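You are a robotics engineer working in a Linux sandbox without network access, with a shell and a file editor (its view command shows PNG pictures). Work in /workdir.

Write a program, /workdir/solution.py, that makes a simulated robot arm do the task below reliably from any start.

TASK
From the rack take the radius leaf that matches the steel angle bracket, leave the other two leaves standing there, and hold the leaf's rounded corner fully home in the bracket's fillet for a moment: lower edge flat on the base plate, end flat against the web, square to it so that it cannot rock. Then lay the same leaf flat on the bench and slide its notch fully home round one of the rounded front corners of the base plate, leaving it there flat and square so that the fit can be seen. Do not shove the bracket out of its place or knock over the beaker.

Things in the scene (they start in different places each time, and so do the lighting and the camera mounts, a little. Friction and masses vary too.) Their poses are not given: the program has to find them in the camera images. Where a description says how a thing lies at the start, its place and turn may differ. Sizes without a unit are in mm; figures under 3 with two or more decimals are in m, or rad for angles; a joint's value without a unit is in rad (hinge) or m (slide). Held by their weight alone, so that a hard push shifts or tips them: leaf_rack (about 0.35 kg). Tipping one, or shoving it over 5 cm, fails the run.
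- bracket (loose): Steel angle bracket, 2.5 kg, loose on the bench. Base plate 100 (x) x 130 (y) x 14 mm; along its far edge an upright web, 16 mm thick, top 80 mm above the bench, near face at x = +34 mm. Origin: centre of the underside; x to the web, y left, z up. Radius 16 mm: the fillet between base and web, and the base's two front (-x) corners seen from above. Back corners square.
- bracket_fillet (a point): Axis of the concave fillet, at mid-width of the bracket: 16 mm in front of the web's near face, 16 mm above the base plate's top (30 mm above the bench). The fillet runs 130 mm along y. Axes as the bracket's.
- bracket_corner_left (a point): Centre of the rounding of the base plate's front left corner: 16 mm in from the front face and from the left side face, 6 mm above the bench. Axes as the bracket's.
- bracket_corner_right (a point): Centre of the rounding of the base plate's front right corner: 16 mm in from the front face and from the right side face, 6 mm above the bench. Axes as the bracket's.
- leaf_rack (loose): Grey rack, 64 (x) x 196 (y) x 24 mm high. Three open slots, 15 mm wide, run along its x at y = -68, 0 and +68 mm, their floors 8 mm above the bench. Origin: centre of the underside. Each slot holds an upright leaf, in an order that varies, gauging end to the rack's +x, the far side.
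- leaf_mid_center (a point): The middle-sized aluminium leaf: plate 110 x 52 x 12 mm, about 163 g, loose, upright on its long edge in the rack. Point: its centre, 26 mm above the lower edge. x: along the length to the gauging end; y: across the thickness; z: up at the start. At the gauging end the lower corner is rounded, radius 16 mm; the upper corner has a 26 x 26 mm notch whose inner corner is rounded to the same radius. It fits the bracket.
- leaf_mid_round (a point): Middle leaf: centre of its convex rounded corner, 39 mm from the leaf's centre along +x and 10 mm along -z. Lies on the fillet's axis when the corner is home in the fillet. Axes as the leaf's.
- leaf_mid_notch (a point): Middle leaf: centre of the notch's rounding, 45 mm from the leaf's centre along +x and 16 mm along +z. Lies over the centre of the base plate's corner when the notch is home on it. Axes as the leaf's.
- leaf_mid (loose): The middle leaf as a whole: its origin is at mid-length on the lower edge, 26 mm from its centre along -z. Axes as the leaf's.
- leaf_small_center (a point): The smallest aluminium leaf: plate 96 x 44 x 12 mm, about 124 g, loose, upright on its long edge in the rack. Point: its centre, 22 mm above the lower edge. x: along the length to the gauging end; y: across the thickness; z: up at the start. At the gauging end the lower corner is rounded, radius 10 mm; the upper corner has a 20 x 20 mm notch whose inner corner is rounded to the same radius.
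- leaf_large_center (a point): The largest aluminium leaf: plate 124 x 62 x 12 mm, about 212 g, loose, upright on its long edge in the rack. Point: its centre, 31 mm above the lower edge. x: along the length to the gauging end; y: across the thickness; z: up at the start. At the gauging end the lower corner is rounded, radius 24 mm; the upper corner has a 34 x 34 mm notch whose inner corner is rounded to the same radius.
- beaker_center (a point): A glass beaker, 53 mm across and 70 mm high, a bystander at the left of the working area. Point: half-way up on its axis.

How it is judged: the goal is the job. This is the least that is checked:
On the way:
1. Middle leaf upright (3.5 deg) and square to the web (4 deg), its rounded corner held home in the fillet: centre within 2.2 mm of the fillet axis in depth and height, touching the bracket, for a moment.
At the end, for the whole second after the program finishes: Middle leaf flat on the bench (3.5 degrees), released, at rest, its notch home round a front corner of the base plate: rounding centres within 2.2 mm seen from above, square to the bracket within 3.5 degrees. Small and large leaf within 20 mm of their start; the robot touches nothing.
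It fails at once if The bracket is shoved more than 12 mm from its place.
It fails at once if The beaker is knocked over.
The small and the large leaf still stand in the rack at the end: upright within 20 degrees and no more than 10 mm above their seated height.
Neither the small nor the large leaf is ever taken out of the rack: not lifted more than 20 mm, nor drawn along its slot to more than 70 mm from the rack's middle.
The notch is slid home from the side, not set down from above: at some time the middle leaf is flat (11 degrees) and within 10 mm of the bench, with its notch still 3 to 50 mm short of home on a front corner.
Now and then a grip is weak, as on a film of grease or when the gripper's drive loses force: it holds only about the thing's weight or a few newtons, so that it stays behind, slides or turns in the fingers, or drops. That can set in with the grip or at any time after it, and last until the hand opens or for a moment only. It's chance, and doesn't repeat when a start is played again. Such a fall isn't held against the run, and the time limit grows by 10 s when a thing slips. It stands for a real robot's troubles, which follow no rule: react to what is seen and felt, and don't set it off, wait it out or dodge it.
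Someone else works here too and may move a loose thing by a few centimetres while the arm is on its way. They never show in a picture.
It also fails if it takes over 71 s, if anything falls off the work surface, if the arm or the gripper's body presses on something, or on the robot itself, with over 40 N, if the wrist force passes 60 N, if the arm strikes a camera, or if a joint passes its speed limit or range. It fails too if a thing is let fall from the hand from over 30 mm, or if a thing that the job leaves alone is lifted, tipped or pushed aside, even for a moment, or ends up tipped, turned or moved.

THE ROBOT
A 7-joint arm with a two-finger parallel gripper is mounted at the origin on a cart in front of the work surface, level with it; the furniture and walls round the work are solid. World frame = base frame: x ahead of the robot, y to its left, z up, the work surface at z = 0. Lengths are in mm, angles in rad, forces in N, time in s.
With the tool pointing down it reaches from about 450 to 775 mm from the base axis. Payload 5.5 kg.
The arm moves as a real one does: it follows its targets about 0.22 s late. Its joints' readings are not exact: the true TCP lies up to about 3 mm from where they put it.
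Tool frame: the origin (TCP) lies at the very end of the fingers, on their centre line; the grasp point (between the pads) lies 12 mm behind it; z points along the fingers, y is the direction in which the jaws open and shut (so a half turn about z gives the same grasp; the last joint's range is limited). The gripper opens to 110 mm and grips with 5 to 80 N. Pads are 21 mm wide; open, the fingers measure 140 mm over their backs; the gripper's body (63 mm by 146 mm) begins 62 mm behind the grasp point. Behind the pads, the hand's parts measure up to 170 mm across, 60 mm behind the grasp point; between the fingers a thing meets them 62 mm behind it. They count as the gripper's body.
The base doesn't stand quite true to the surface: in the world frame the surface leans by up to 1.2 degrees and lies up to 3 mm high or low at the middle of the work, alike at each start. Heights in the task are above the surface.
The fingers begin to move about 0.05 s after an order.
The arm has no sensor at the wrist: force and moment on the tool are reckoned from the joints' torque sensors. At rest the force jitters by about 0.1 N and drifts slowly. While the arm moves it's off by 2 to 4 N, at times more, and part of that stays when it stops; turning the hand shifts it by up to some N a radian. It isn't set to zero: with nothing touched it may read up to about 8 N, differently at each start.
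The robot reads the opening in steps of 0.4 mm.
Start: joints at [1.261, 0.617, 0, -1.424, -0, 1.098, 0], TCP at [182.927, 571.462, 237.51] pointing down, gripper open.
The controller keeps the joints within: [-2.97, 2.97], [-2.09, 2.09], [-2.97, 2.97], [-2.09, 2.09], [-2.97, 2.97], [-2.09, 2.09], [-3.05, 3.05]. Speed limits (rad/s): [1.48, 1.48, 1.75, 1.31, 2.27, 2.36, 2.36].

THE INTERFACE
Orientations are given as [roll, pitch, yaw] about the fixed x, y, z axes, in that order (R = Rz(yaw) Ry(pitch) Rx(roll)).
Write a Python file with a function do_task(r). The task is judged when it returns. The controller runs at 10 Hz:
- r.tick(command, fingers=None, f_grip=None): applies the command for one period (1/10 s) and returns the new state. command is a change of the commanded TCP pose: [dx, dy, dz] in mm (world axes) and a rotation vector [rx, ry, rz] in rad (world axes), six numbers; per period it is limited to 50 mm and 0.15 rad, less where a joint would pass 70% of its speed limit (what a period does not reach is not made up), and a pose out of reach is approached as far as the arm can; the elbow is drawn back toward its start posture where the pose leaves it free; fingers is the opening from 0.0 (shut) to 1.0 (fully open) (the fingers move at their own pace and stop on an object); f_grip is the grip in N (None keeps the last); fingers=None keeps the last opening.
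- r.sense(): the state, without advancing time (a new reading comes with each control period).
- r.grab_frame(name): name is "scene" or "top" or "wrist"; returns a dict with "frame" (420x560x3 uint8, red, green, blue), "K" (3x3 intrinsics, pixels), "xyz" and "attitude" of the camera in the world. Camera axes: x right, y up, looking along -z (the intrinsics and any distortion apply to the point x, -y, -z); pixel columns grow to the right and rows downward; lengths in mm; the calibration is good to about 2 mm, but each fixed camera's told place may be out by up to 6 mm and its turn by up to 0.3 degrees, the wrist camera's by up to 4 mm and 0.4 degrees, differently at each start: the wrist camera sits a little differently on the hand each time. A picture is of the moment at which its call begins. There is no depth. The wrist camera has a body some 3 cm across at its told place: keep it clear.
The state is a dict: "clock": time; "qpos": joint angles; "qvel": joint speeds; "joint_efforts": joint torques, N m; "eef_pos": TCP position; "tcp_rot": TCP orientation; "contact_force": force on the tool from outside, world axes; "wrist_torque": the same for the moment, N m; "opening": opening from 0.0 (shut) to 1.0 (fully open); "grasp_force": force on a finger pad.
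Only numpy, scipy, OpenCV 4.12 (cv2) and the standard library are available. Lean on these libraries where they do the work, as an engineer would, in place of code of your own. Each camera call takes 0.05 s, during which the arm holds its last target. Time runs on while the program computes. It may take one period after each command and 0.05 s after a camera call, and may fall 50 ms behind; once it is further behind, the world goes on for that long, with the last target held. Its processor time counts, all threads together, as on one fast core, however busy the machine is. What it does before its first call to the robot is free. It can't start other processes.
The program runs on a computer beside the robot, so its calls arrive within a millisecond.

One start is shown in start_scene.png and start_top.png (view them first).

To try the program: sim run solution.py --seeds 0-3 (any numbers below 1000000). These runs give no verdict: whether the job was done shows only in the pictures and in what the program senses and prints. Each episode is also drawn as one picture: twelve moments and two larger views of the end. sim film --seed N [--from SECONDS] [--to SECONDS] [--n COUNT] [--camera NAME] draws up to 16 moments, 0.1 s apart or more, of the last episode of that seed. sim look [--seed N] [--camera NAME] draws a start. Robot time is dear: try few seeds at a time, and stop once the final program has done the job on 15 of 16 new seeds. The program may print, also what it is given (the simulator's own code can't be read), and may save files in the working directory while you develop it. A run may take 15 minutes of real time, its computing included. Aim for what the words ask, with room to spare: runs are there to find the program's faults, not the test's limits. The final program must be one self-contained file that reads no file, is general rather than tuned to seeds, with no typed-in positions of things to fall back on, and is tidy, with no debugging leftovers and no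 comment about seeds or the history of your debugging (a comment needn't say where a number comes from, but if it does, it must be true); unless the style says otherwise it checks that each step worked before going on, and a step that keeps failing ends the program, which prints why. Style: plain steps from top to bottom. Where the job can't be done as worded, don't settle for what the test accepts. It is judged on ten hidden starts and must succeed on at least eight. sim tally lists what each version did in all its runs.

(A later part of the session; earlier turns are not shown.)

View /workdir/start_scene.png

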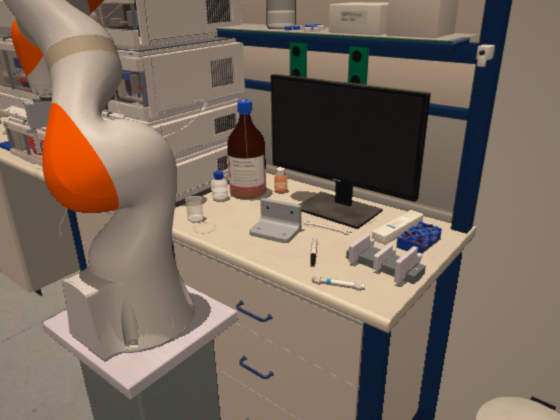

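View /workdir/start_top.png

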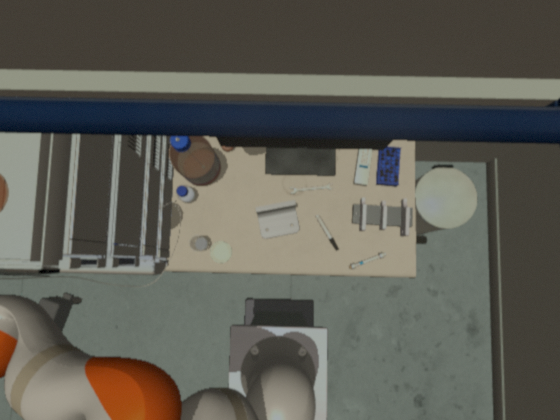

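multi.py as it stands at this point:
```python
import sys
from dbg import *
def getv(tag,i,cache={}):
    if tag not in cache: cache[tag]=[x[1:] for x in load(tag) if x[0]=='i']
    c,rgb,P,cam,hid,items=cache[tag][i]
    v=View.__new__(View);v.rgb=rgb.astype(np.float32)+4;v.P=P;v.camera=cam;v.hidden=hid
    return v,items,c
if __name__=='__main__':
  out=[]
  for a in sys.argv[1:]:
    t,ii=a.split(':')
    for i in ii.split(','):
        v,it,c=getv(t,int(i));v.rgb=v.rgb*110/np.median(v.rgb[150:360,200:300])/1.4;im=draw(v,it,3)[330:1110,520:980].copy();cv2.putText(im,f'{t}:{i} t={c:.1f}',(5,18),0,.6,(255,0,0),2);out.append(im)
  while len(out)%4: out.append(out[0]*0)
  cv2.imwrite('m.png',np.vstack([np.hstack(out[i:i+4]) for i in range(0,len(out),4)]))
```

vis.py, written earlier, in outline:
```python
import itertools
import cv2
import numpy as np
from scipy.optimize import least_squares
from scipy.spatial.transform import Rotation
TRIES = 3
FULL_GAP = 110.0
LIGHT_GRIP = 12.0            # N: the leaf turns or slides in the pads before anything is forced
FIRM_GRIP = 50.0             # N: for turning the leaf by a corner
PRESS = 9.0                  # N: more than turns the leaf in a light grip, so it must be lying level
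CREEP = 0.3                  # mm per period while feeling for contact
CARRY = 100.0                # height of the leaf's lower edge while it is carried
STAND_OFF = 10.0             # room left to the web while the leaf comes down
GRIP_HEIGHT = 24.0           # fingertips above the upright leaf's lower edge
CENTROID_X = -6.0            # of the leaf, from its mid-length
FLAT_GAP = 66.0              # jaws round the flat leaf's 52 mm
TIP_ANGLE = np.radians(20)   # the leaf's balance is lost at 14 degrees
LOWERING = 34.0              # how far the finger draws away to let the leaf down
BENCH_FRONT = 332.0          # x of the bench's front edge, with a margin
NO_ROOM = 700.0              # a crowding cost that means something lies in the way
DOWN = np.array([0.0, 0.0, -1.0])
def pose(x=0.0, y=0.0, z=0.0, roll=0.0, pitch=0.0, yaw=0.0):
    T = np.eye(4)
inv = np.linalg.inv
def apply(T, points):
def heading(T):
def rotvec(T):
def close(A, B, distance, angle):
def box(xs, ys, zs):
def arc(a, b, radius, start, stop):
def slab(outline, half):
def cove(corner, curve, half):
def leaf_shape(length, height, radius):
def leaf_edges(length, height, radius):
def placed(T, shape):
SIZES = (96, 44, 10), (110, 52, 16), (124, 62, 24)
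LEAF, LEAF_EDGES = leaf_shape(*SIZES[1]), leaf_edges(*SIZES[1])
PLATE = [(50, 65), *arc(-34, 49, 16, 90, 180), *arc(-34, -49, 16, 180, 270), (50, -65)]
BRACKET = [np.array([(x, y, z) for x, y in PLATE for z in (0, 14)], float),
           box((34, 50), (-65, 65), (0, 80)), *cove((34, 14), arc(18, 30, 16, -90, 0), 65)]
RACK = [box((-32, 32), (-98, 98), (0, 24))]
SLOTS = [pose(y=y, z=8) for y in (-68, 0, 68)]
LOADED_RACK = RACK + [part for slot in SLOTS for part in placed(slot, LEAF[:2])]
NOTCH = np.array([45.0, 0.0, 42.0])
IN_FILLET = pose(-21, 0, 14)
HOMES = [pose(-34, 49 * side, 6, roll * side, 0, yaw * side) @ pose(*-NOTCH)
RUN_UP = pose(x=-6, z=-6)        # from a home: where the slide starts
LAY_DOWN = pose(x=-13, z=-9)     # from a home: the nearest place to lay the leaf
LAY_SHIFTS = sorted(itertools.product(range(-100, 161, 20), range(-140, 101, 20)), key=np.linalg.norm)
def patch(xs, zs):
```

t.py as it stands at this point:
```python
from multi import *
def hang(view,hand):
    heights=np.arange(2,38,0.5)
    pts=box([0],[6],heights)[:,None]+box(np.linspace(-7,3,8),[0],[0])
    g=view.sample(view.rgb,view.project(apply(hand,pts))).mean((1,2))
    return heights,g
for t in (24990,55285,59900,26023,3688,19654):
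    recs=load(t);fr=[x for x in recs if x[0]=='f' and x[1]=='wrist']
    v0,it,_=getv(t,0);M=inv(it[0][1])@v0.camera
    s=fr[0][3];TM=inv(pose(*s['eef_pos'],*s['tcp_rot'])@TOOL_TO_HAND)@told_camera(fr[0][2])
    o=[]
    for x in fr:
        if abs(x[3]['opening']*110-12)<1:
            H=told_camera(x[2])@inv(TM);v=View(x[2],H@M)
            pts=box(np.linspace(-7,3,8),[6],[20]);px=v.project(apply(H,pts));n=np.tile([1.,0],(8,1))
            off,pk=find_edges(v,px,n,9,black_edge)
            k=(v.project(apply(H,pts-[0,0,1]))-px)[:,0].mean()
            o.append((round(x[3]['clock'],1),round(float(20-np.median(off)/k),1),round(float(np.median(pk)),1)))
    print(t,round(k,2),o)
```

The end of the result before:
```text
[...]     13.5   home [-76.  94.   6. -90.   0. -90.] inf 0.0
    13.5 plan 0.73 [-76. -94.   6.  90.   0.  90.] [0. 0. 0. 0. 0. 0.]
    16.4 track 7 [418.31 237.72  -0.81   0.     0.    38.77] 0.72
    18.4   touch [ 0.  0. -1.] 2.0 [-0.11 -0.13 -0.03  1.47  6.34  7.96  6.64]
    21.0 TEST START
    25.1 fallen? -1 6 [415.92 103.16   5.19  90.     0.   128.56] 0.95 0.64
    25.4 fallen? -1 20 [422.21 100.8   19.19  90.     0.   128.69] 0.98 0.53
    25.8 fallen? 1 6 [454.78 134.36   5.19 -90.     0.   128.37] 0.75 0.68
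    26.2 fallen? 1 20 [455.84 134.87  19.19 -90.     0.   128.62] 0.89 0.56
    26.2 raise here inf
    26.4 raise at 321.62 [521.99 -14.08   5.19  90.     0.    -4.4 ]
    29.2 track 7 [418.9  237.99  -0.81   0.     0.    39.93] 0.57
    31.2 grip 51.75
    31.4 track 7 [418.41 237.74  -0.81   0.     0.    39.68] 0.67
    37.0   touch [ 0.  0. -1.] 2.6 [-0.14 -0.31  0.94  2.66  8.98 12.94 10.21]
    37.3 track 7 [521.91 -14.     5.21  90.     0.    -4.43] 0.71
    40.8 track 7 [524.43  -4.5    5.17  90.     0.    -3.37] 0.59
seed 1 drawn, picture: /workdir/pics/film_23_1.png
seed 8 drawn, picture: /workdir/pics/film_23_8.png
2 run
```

```bash
cd /workdir; python3 - <<'E'
from multi import *
out=[]
def near(t,c):
    ims=[x[1] for x in load(t) if x[0]=='i'];return [i for i,x in enumerate(ims) if abs(x-c)<.16]
for t,c in ((37780,44.8),(37780,47.7),(56757,46.95),(35592,40.8),(35592,25.1),(35592,29.2)):
    ii=near(t,c);v,it,c=getv(t,ii[0]);it=sum([getv(t,i)[1] for i in ii],[]);im=draw(v,it,2)[:740];cv2.putText(im,f'{t} t={c:.1f}',(5,18),0,.6,(255,0,0),2);out.append(im)
cv2.imwrite('m.png',np.vstack([np.hstack(out[i:i+2]) for i in (0,2,4)]))
for x in load(35592):
    if x[0]=='t' and 39.5<x[4]['clock']: s=x[4];print(round(s['clock'],2),s['eef_pos'],s['qpos'],round(s['opening']*110,1),s['contact_force'])
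for x in load(56757):
    if x[0]=='t' and 48<x[4]['clock']<58.5: s=x[4];print(round(s['clock'],2),s['eef_pos'],s['qpos'],round(s['opening']*110,1),s['contact_force'])
E
```

View /workdir/m.png

```text
39.51 [506.24 -53.    82.81] [-0.21  0.84 -0.11 -1.59  0.48  1.05  0.58] 103.9 [2.1  7.29 3.76]
39.61 [505.91 -54.24  82.63] [-0.26  0.84 -0.09 -1.61  0.54  1.05  0.62] 103.9 [3.08 6.57 3.9 ]
39.71 [505.61 -55.48  82.46] [-0.3   0.84 -0.07 -1.63  0.6   1.04  0.65] 103.9 [2.51 5.99 3.83]
39.81 [505.39 -56.75  82.4 ] [-0.34  0.84 -0.05 -1.66  0.65  1.02  0.67] 103.9 [2.65 5.75 4.26]
39.91 [505.33 -57.84  82.15] [-0.38  0.84 -0.04 -1.68  0.69  1.    0.69] 103.9 [3.22 6.37 4.61]
40.01 [505.46 -58.58  77.42] [-0.4   0.84 -0.02 -1.69  0.71  0.98  0.69] 103.9 [4.03 5.66 7.23]
40.11 [505.68 -58.94  64.31] [-0.42  0.87 -0.   -1.69  0.72  0.96  0.69] 103.9 [4.04 5.65 5.14]
40.21 [505.54 -58.99  49.13] [-0.43  0.9   0.02 -1.68  0.72  0.93  0.67] 103.9 [3.41 6.17 2.77]
40.31 [505.36 -58.92  39.62] [-0.44  0.92  0.03 -1.68  0.72  0.91  0.67] 103.9 [4.53 6.26 3.23]
40.41 [505.31 -58.88  35.39] [-0.45  0.93  0.04 -1.68  0.71  0.9   0.67] 103.9 [3.95 6.34 3.82]
40.51 [505.33 -58.87  33.72] [-0.46  0.93  0.05 -1.68  0.7   0.9   0.68] 103.9 [3.86 6.39 4.42]
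40.61 [505.35 -58.86  33.08] [-0.47  0.93  0.06 -1.68  0.69  0.89  0.68] 103.9 [4.08 6.43 4.62]
40.71 [505.36 -58.86  32.84] [-0.47  0.93  0.07 -1.68  0.69  0.89  0.69] 103.9 [3.93 6.51 4.55]
40.92 [505.39 -58.86  32.67] [-0.48  0.94  0.08 -1.68  0.67  0.88  0.69] 103.9 [4.09 6.3  4.98]
41.02 [505.52 -58.58  31.86] [-0.49  0.94  0.09 -1.68  0.67  0.88  0.7 ] 103.9 [3.79 6.32 4.98]
41.12 [505.85 -57.75  29.55] [-0.49  0.94  0.1  -1.67  0.66  0.87  0.7 ] 103.9 [3.34 6.48 5.38]
41.23 [506.41 -56.26  25.45] [-0.49  0.95  0.11 -1.67  0.66  0.87  0.7 ] 103.9 [3.36 6.43 4.83]
41.33 [507.1  -54.31  20.16] [-0.5   0.96  0.11 -1.67  0.65  0.86  0.7 ] 103.9 [3.95 6.17 3.57]
41.42 [507.74 -52.41  15.07] [-0.5   0.98  0.12 -1.66  0.64  0.85  0.7 ] 103.9 [3.23 5.86 2.62]
41.52 [508.23 -50.98  11.25] [-0.5   0.99  0.13 -1.66  0.64  0.84  0.71] 103.9 [3.92 6.5  3.04]
41.62 [508.57 -50.63   9.79] [-0.51  0.99  0.14 -1.65  0.63  0.84  0.71] 103.9 [-18.2  -12.35  56.15]
48.05 [469.23 -34.78   9.87] [-0.51  0.95  0.14 -1.77  0.65  0.79  0.63] 94.9 [ 5.31  0.13 10.79]
48.15 [469.27 -34.68   9.84] [-0.51  0.95  0.15 -1.77  0.64  0.79  0.63] 83.4 [ 2.6  -0.89 13.53]
48.25 [469.27 -34.67   9.84] [-0.52  0.95  0.15 -1.77  0.64  0.79  0.64] 83.4 [ 2.36 -1.09 14.17]
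48.35 [469.24 -34.69  10.07] [-0.52  0.95  0.16 -1.77  0.63  0.78  0.64] 83.4 [0.06 0.3  2.26]
48.45 [468.74 -34.6   13.91] [-0.53  0.94  0.16 -1.78  0.62  0.79  0.65] 83.4 [-4.23  0.61 -1.7 ]
48.55 [469.08 -34.59  18.6 ] [-0.52  0.93  0.17 -1.78  0.61  0.78  0.67] 83.4 [-4.49 -0.35 -2.1 ]
48.65 [469.07 -34.13  21.68] [-0.51  0.91  0.16 -1.79  0.6   0.76  0.69] 83.4 [-5.7   0.38 -2.33]
48.75 [468.87 -33.1   24.25] [-0.47  0.88  0.14 -1.81  0.58  0.73  0.73] 83.4 [-5.19  0.31 -2.57]
48.85 [468.62 -31.71  26.92] [-0.42  0.85  0.12 -1.83  0.56  0.69  0.79] 83.4 [-4.84  0.5  -1.34]
48.95 [468.38 -30.28  29.71] [-0.35  0.82  0.09 -1.86  0.52  0.65  0.85] 83.4 [-5.12  0.16 -0.81]
49.05 [468.18 -28.85  32.6 ] [-0.28  0.79  0.04 -1.87  0.49  0.62  0.93] 83.4 [-4.87  0.87 -1.61]
49.15 [468.07 -27.4   35.55] [-0.2   0.76 -0.   -1.89  0.44  0.59  1.01] 83.4 [-4.37  1.44 -0.95]
49.25 [468.28 -25.96  38.52] [-0.12  0.74 -0.05 -1.9   0.4   0.56  1.09] 83.4 [-5.33  3.68 -1.67]
49.35 [468.69 -24.86  40.98] [-0.06  0.73 -0.09 -1.91  0.37  0.55  1.15] 83.4 [-4.93  2.   -3.29]
49.45 [469.   -24.03  42.62] [-0.01  0.73 -0.12 -1.91  0.34  0.54  1.19] 83.4 [-4.82  0.91 -3.46]
49.55 [469.   -22.92  43.76] [ 0.04  0.72 -0.15 -1.92  0.31  0.53  1.25] 83.4 [-4.45  0.95 -2.78]
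49.65 [468.75 -21.11  44.75] [ 0.11  0.72 -0.2  -1.92  0.27  0.53  1.32] 83.4 [-5.67  2.22 -1.55]
49.75 [468.44 -18.7   45.87] [ 0.2   0.73 -0.26 -1.92  0.23  0.53  1.4 ] 83.4 [-4.5   0.55 -2.02]
49.85 [468.24 -16.05  47.21] [ 0.3   0.74 -0.33 -1.91  0.19  0.53  1.48] 83.4 [-4.61  1.08 -2.42]
49.95 [468.13 -13.27  48.8 ] [ 0.4   0.76 -0.39 -1.91  0.14  0.55  1.57] 83.4 [-5.46  2.32 -2.88]
50.05 [468.15 -10.44  50.6 ] [ 0.49  0.79 -0.45 -1.9   0.1   0.57  1.65] 83.4 [-5.84  3.1  -3.01]
50.15 [468.47  -7.82  52.61] [ 0.57  0.81 -0.5  -1.89  0.06  0.59  1.73] 83.4 [-5.46  4.18 -2.75]
50.25 [468.92  -5.89  54.44] [ 0.62  0.83 -0.53 -1.88  0.03  0.6   1.78] 83.4 [-4.88  4.24 -2.92]
50.35 [469.26  -4.52  55.64] [ 0.66  0.85 -0.55 -1.87  0.01  0.62  1.83] 83.4 [-5.56  4.08 -2.55]
50.45 [469.37  -3.01  56.15] [ 0.69  0.87 -0.57 -1.86 -0.01  0.64  1.87] 83.4 [-5.71  2.94 -2.69]
50.55 [469.32  -0.7   56.23] [ 0.73  0.9  -0.59 -1.84 -0.04  0.67  1.92] 83.4 [-4.52  2.5  -1.65]
50.65 [469.3    2.28  56.22] [ 0.78  0.94 -0.62 -1.82 -0.07  0.7   1.98] 83.4 [-4.78  2.11 -3.13]
50.75 [469.37   5.52  56.36] [ 0.83  0.98 -0.64 -1.79 -0.1   0.75  2.04] 83.4 [-4.32  2.24 -3.3 ]
50.85 [469.51   8.85  56.64] [ 0.87  1.03 -0.66 -1.77 -0.13  0.8   2.1 ] 83.4 [-4.46  3.59 -4.68]
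50.95 [469.67  12.25  56.98] [ 0.91  1.07 -0.67 -1.73 -0.15  0.85  2.15] 83.4 [-4.48  4.35 -4.89]
51.05 [469.85  15.38  57.37] [ 0.94  1.12 -0.67 -1.7  -0.18  0.9   2.19] 83.4 [-4.8   5.55 -4.98]
51.15 [469.99  17.74  57.69] [ 0.95  1.14 -0.67 -1.68 -0.2   0.93  2.22] 83.4 [-4.95  4.65 -6.26]
51.25 [470.09  19.12  57.09] [ 0.96  1.16 -0.67 -1.67 -0.22  0.95  2.24] 83.4 [-5.68  4.46 -6.37]
51.35 [470.19  19.58  54.96] [ 0.96  1.17 -0.66 -1.66 -0.23  0.96  2.26] 83.4 [-5.62  4.26 -5.97]
51.45 [470.19  19.77  52.33] [ 0.95  1.17 -0.65 -1.66 -0.24  0.97  2.27] 83.4 [-5.55  4.78 -6.5 ]
51.55 [470.18  19.83  50.66] [ 0.95  1.17 -0.64 -1.65 -0.25  0.97  2.28] 83.4 [-5.71  4.36 -6.71]
51.65 [470.19  19.86  49.91] [ 0.94  1.17 -0.63 -1.65 -0.26  0.97  2.29] 83.4 [-5.76  4.39 -6.3 ]
51.75 [470.2   19.88  49.62] [ 0.94  1.17 -0.63 -1.65 -0.27  0.97  2.3 ] 83.4 [-5.6   4.4  -6.26]
51.85 [470.2   19.88  49.49] [ 0.93  1.16 -0.62 -1.65 -0.28  0.97  2.3 ] 83.4 [-5.5   4.43 -6.06]
51.95 [470.2   19.89  49.34] [ 0.92  1.16 -0.61 -1.65 -0.29  0.97  2.31] 83.4 [-5.64  4.46 -6.22]
52.05 [470.2   19.89  49.11] [ 0.92  1.16 -0.6  -1.65 -0.29  0.98  2.32] 83.4 [-5.6   4.39 -6.25]
52.15 [470.21  19.89  48.84] [ 0.91  1.16 -0.6  -1.65 -0.3   0.98  2.32] 83.4 [-5.44  4.4  -6.24]
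52.25 [470.21  19.89  48.55] [ 0.91  1.15 -0.59 -1.65 -0.31  0.98  2.33] 83.4 [-5.57  4.33 -6.02]
52.35 [470.21  19.89  48.25] [ 0.91  1.15 -0.58 -1.65 -0.32  0.98  2.34] 83.4 [-5.39  4.03 -6.22]
52.45 [470.21  19.89  47.95] [ 0.9   1.15 -0.58 -1.65 -0.33  0.98  2.34] 83.4 [-5.42  4.3  -6.11]
52.55 [470.21  19.89  47.65] [ 0.9   1.15 -0.57 -1.65 -0.33  0.98  2.35] 83.4 [-5.32  4.25 -5.92]
52.65 [470.21  19.9   47.35] [ 0.89  1.15 -0.56 -1.65 -0.34  0.98  2.35] 83.4 [-5.47  4.21 -5.97]
52.75 [470.21  19.89  47.06] [ 0.89  1.14 -0.56 -1.65 -0.35  0.98  2.36] 83.4 [-5.57  4.25 -5.75]
52.85 [470.21  19.9   46.76] [ 0.88  1.14 -0.55 -1.65 -0.35  0.99  2.37] 83.4 [-5.57  4.32 -5.8 ]
52.95 [470.21  19.9   46.45] [ 0.88  1.14 -0.55 -1.65 -0.36  0.99  2.37] 83.4 [-5.65  4.33 -5.85]
53.05 [470.21  19.9   46.16] [ 0.88  1.14 -0.54 -1.65 -0.37  0.99  2.38] 83.4 [-5.62  4.43 -5.53]
53.15 [470.21  19.9   45.86] [ 0.87  1.14 -0.53 -1.65 -0.37  0.99  2.38] 83.4 [-5.62  4.47 -5.48]
53.25 [470.21  19.9   45.56] [ 0.87  1.14 -0.53 -1.65 -0.38  0.99  2.38] 83.4 [-5.59  4.73 -5.62]
53.35 [470.21  19.9   45.26] [ 0.87  1.14 -0.52 -1.65 -0.38  0.99  2.39] 83.4 [-5.51  4.67 -5.21]
53.45 [470.22  19.9   44.96] [ 0.86  1.14 -0.52 -1.65 -0.39  0.99  2.39] 83.4 [-5.83  4.53 -5.42]
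53.55 [470.22  19.9   44.66] [ 0.86  1.13 -0.52 -1.65 -0.39  0.99  2.4 ] 83.4 [-5.99  4.83 -5.45]
53.65 [470.22  19.9   44.36] [ 0.86  1.13 -0.51 -1.65 -0.4   0.99  2.4 ] 83.4 [-6.16  4.69 -5.53]
53.75 [470.22  19.9   44.06] [ 0.85  1.13 -0.51 -1.65 -0.4   1.    2.4 ] 83.4 [-6.05  4.43 -5.3 ]
53.85 [470.23  19.88  43.78] [ 0.85  1.13 -0.5  -1.65 -0.41  1.    2.41] 83.4 [-6.14  4.26 -5.51]
53.95 [470.22  19.9   43.46] [ 0.85  1.13 -0.5  -1.65 -0.41  1.    2.41] 83.4 [-6.21  4.11 -5.27]
54.05 [470.22  19.9   43.16] [ 0.84  1.13 -0.49 -1.65 -0.41  1.    2.41] 83.4 [-6.3   4.21 -5.32]
54.15 [470.21  19.89  42.88] [ 0.84  1.13 -0.49 -1.65 -0.42  1.    2.42] 83.4 [-5.88  4.57 -3.54]
54.25 [470.23  19.84  42.82] [ 0.84  1.13 -0.49 -1.65 -0.42  1.    2.42] 83.4 [-6.02  5.21 -0.62]
54.35 [470.24  19.83  42.8 ] [ 0.84  1.13 -0.48 -1.65 -0.43  1.    2.42] 83.4 [-5.95  5.29  0.57]
54.45 [470.24  19.82  42.8 ] [ 0.84  1.13 -0.48 -1.65 -0.43  1.    2.43] 83.4 [-5.99  5.43  1.22]
54.55 [470.24  19.86  42.67] [ 0.83  1.13 -0.48 -1.65 -0.43  1.    2.43] 92.3 [-6.55  4.22 -3.99]
54.65 [470.22  19.86  42.61] [ 0.83  1.13 -0.47 -1.65 -0.44  1.    2.43] 102.8 [-6.35  4.04 -3.94]
54.75 [470.22  19.86  42.6 ] [ 0.83  1.12 -0.47 -1.65 -0.44  1.01  2.43] 103.9 [-6.38  4.13 -4.06]
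54.85 [470.22  19.86  42.6 ] [ 0.83  1.12 -0.47 -1.65 -0.44  1.01  2.44] 103.9 [-6.3   4.16 -4.02]
54.95 [470.2   19.86  42.8 ] [ 0.82  1.12 -0.46 -1.65 -0.45  1.01  2.44] 103.9 [-6.16  4.42 -5.1 ]
55.05 [470.12  19.83  46.17] [ 0.82  1.11 -0.46 -1.65 -0.45  1.01  2.44] 103.9 [-5.61  4.27 -6.44]
55.15 [470.24  19.92  55.44] [ 0.82  1.09 -0.46 -1.66 -0.46  1.02  2.43] 103.9 [-5.52  5.58 -4.52]
55.25 [470.4   19.96  66.08] [ 0.83  1.07 -0.47 -1.67 -0.46  1.03  2.42] 94.9 [-5.31  5.12 -4.08]
55.35 [470.6   19.88  72.7 ] [ 0.83  1.05 -0.47 -1.68 -0.47  1.02  2.42] 59.6 [-4.23  4.62 -3.95]
55.45 [471.08  19.43  75.67] [ 0.83  1.02 -0.47 -1.72 -0.5   0.97  2.41] 47.7 [-4.72  5.38 -4.79]
55.55 [472.12  18.49  76.97] [ 0.84  0.97 -0.47 -1.78 -0.54  0.89  2.39] 46.2 [-4.79  4.48 -4.36]
55.65 [473.27  17.48  77.53] [ 0.84  0.92 -0.47 -1.86 -0.59  0.78  2.36] 46.2 [-5.95  4.79 -3.33]
55.75 [474.13  16.88  77.56] [ 0.83  0.87 -0.47 -1.93 -0.65  0.66  2.31] 46.2 [-7.24  3.86 -2.7 ]
55.85 [474.5   16.66  77.15] [ 0.8   0.82 -0.47 -1.99 -0.71  0.54  2.25] 46.2 [-7.89  3.15 -3.23]
55.95 [474.6   16.84  76.32] [ 0.75  0.77 -0.45 -2.04 -0.76  0.44  2.17] 46.2 [-7.27  2.45 -2.59]
56.05 [475.55  17.91  74.98] [ 0.68  0.72 -0.41 -2.07 -0.8   0.37  2.07] 46.2 [-6.73  1.25 -2.14]
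56.15 [477.02  19.04  73.69] [ 0.59  0.69 -0.35 -2.08 -0.81  0.33  1.95] 46.2 [-7.07  1.51 -2.15]
56.25 [477.93  19.64  72.66] [ 0.49  0.66 -0.27 -2.09 -0.81  0.31  1.83] 46.2 [-6.22  0.85 -1.18]
56.35 [478.15  19.73  71.72] [ 0.39  0.64 -0.19 -2.09 -0.81  0.3   1.71] 46.2 [-6.72  0.31 -1.44]
56.45 [478.26  19.65  70.85] [ 0.29  0.63 -0.1  -2.08 -0.79  0.32  1.58] 46.2 [-6.52 -0.03 -1.35]
56.55 [478.37  19.38  70.05] [ 0.18  0.63 -0.   -2.07 -0.76  0.34  1.45] 46.2 [-5.48 -1.37 -2.28]
56.65 [478.62  19.02  69.37] [ 0.08  0.63  0.09 -2.05 -0.74  0.38  1.31] 46.2 [-5.3  -1.33 -1.9 ]
56.75 [479.12  18.71  69.25] [-0.01  0.64  0.18 -2.02 -0.71  0.43  1.17] 46.2 [-5.85 -1.46 -1.4 ]
56.85 [479.68  18.58  69.68] [-0.07  0.65  0.24 -2.   -0.68  0.47  1.06] 46.2 [-6.1  -1.7  -0.94]
56.95 [479.99  18.66  70.15] [-0.1   0.66  0.27 -1.99 -0.67  0.49  1.  ] 46.2 [-6.23 -1.28 -0.28]
57.05 [480.08  18.79  70.42] [-0.11  0.66  0.28 -1.98 -0.66  0.5   0.97] 46.2 [-6.39 -1.3  -1.15]
57.15 [480.1   18.87  70.54] [-0.12  0.66  0.29 -1.98 -0.66  0.51  0.96] 46.2 [-6.11 -0.9  -1.42]
57.25 [480.1   18.91  70.59] [-0.12  0.66  0.29 -1.98 -0.66  0.51  0.95] 46.2 [-6.27 -0.86 -1.34]
57.35 [480.1   18.93  70.61] [-0.12  0.66  0.29 -1.98 -0.66  0.51  0.95] 46.2 [-6.13 -0.75 -1.5 ]
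57.45 [480.08  18.95  70.63] [-0.12  0.66  0.29 -1.98 -0.65  0.51  0.95] 46.2 [-6.28 -0.66 -1.45]
57.55 [479.88  18.96  70.85] [-0.13  0.66  0.3  -1.98 -0.65  0.52  0.93] 46.2 [-6.16  0.52 -1.01]
57.65 [479.34  18.75  71.41] [-0.17  0.67  0.33 -1.97 -0.64  0.53  0.87] 46.2 [-5.19 -0.61 -0.78]
57.75 [478.45  18.25  72.34] [-0.23  0.68  0.38 -1.95 -0.61  0.56  0.77] 46.2 [-4.72 -1.06 -1.29]
57.85 [477.68  17.67  73.72] [-0.28  0.69  0.44 -1.93 -0.59  0.6   0.67] 46.2 [-4.12 -1.52 -0.65]
57.95 [477.19  17.27  75.17] [-0.32  0.71  0.47 -1.92 -0.57  0.63  0.58] 46.2 [-4.58 -1.9  -0.53]
58.05 [476.92  17.16  76.15] [-0.34  0.71  0.49 -1.91 -0.55  0.65  0.53] 46.2 [-5.35 -1.93 -0.65]
58.15 [476.77  17.2   76.61] [-0.34  0.71  0.49 -1.9  -0.54  0.65  0.51] 46.2 [-4.97 -2.37 -0.42]
58.25 [476.69  17.23  76.8 ] [-0.34  0.71  0.49 -1.9  -0.53  0.66  0.5 ] 46.2 [-5.01 -2.14 -0.76]
58.35 [476.65  17.27  76.88] [-0.34  0.71  0.48 -1.9  -0.52  0.65  0.49] 46.2 [-5.05 -1.72 -0.85]
```

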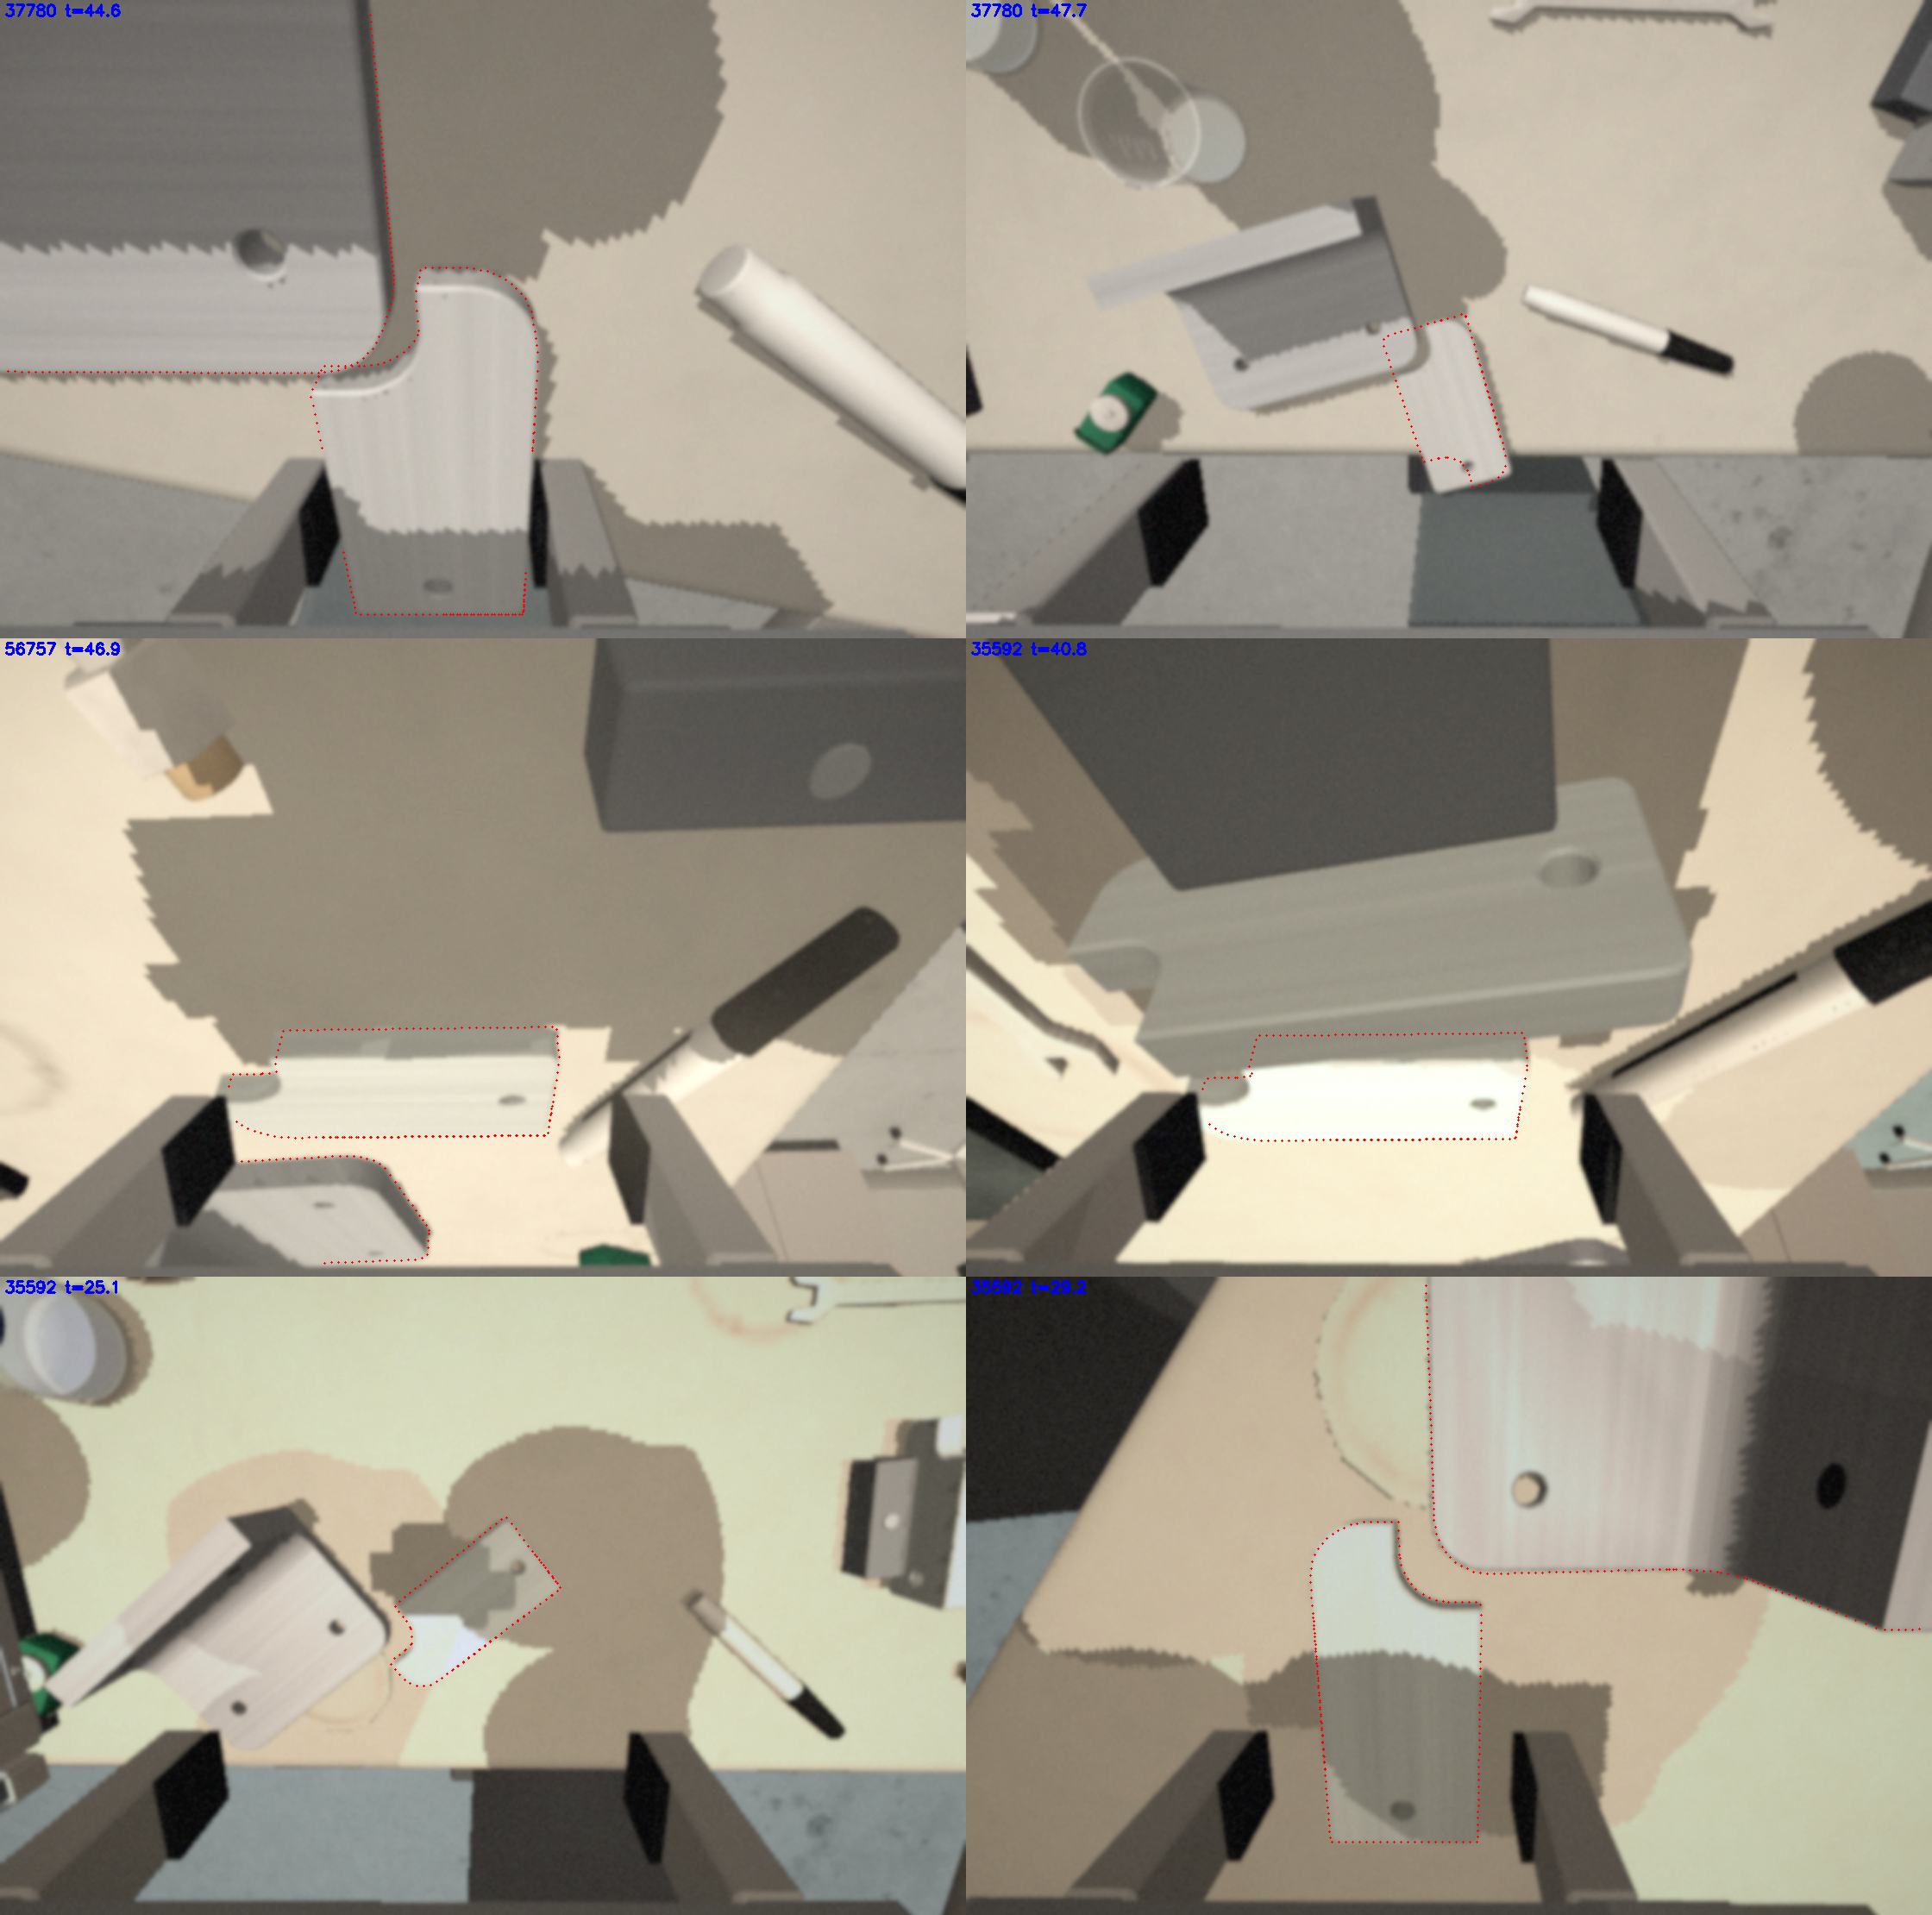

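```bash
cd /workdir; cat > t.py <<'E'
from multi import *
import vis
orig=vis.find_edges
def variant(mode):
  def fe(view, pixels, normals, reach, strength):
    offsets = np.arange(-reach - 2.5, reach + 2.6, 0.5)
    lines = pixels[:, None] + offsets[:, None] * normals[:, None]
    across = normals[:, None, ::-1] * [1, -1]
    profile = np.mean([view.sample(view.rgb, lines + k * across) for k in (-2, -1, 0, 1, 2)], 0)
    response = strength(profile[:, 3:-7], profile[:, 7:-3])
    window = response.argmax(1)[:, None] + np.arange(11)
    c = np.take_along_axis(profile, window[..., None], 1)
    step = c[:, 8] - c[:, 2]
    lum=(np.diff(c, axis=1) * step[:, None]).sum(2)
    tint=blueness(c[:,2])-blueness(c[:,8])
    if mode=='opp':
        ref=c[:,9];o=c[...,2]-c[...,1]*(ref[:,2]/ref[:,1])[:,None];sl=-np.diff(o,axis=1)*100
    else: sl=-np.diff(blueness(c),axis=1)*1e4
    slope=np.where((tint>0.02)[:,None],sl,lum)
    slope=np.maximum(slope,1e-3)**2
    return (slope * (offsets[window[:, 1:]] - 0.25)).sum(1) / slope.sum(1), response.max(1)
  return fe
tags=(19654,55285,59900,3688,57303,58402,48264)
for name,f in (('orig',orig),('opp',variant('opp')),('log',variant('log'))):
  vis.find_edges=f;print(name);allq=[]
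  for t in tags+(37780,):
    ims=[x for x in load(t) if x[0]=='i'];res=[];qs=[];zs=[]
    for i,x in enumerate(ims):
        it=x[-1]
        if len(it)==1 and len(it[0][0])==7 and abs(it[0][1][2,1])>.7 and ims[i-1][-1] and abs(ims[i-1][-1][0][1][2,2])>.9 and len(ims[i-1][-1][0][0])==7:
            v,_,c=getv(t,i);L=it[0][1];B=ims[i-1][-1][0][1]
            B,qb=fit(v,BRACKET,B,[4,4,0,0,0,.04],placed(L,LEAF));L,q=fit(v,LEAF,L,[4,1,4,0,.05,0],placed(B,BRACKET))
            qs.append((qb,q));h=min(HOMES,key=lambda h:np.abs(B@h-L).sum());res.append(np.r_[(apply(inv(B@h)@L,[45,0,42])-[45,0,42]),np.degrees(rotvec(inv(B@h)@L)[1])])
    bz=[]
    for i,x in enumerate(ims[:16]):
        it=x[-1]
        if len(it)==1 and len(it[0][0])==7 and abs(it[0][1][2,2])>.9 and x[1]<16 and it[0][0][0].max()>60:
            v,_,c=getv(t,i);B,q=fit(v,BRACKET,it[0][1],[4,4,4,0,0,.04]);bz.append(B[2,3])
    print(t,np.min(qs,0),np.mean(qs,0),'final',res[-1],'bz',np.array(bz))
E
python3 t.py
```

```text
orig
19654 [0.76 0.72] [0.95 0.9 ] final [ 0.33  0.13 -0.25  0.66] bz [0.57 1.11 1.13]
55285 [0.85 0.84] [0.95 0.93] final [ 0.04  0.09 -0.57 -0.21] bz [1.48 0.73 0.37]
59900 [0.65 0.6 ] [0.8  0.73] final [ 0.15 -0.42  0.31 -0.75] bz [-3.83 -0.77 -0.1 ]
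3688 [0.67 0.7 ] [0.85 0.76] final [ 0.56 -0.75 -0.1  -0.57] bz [2.51 0.51 0.62]
57303 [0.95 0.63] [0.98 0.71] final [ 1.08  0.39 -0.26 -0.53] bz [1.05 0.15 0.37]
58402 [0.79 0.57] [0.88 0.69] final [-0.14 -0.18 -1.2  -0.08] bz [-2.08 -2.02 -0.3 ]
48264 [0.72 0.89] [0.81 0.93] final [ 0.15  0.6  -0.51 -0.57] bz [-0.2  -0.34  0.88]
37780 [0.92 0.38] [0.94 0.55] final [ -2.76 -14.05  -4.93  -0.24] bz [-2.07 -1.63 -0.5 ]
opp
19654 [0.96 0.61] [0.98 0.76] final [-0.49 -0.4  -0.09  0.74] bz [-1.59 -0.35  0.62]
55285 [0.91 0.95] [0.95 0.97] final [-0.92  0.8  -0.62 -0.11] bz [-1.54 -0.24  0.38]
59900 [0.85 0.78] [0.92 0.86] final [-0.84 -0.6  -0.54  0.65] bz [-2.05 -1.23 -0.92]
3688 [0.83 0.84] [0.96 0.9 ] final [-0.53 -0.56 -0.57 -0.01] bz [-2.01 -0.81  0.17]
57303 [0.97 0.94] [0.99 0.97] final [ 0.01  0.96 -0.45 -0.88] bz [-1.68 -1.39 -0.1 ]
58402 [0.89 0.65] [0.93 0.76] final [-0.03  0.11 -0.8   0.1 ] bz [-1.1  -1.07 -0.67]
48264 [0.74 0.94] [0.82 0.97] final [-0.15  0.27 -1.24 -0.57] bz [-0.53 -0.04  0.9 ]
37780 [0.92 0.46] [0.95 0.64] final [ -1.31 -14.01  -5.81  -0.33] bz [-1.45 -1.13 -0.66]
log
19654 [0.92 0.58] [0.97 0.75] final [-0.43 -0.41 -0.22  0.66] bz [-1.76 -0.49  0.27]
55285 [0.91 0.91] [0.96 0.97] final [-0.91  0.52 -0.61 -0.1 ] bz [-1.54 -0.05  0.5 ]
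59900 [0.79 0.81] [0.86 0.88] final [-0.66 -0.44 -0.55  0.67] bz [-1.54 -0.98 -0.83]
3688 [0.85 0.82] [0.93 0.91] final [-0.41 -0.3  -0.55  0.03] bz [-2.28 -1.01  0.07]
57303 [0.96 0.93] [0.99 0.97] final [ 0.11  0.77 -0.62 -0.99] bz [-1.91 -1.4  -0.44]
58402 [0.87 0.65] [0.92 0.77] final [-0.01  0.33 -0.67  0.28] bz [-0.65 -0.78 -0.69]
48264 [0.73 0.94] [0.8  0.97] final [-0.15  0.1  -1.25 -0.74] bz [-0.48 -0.01  0.82]
37780 [0.89 0.47] [0.93 0.64] final [ -1.17 -14.02  -6.    -0.19] bz [-0.34 -0.58 -0.51]
```

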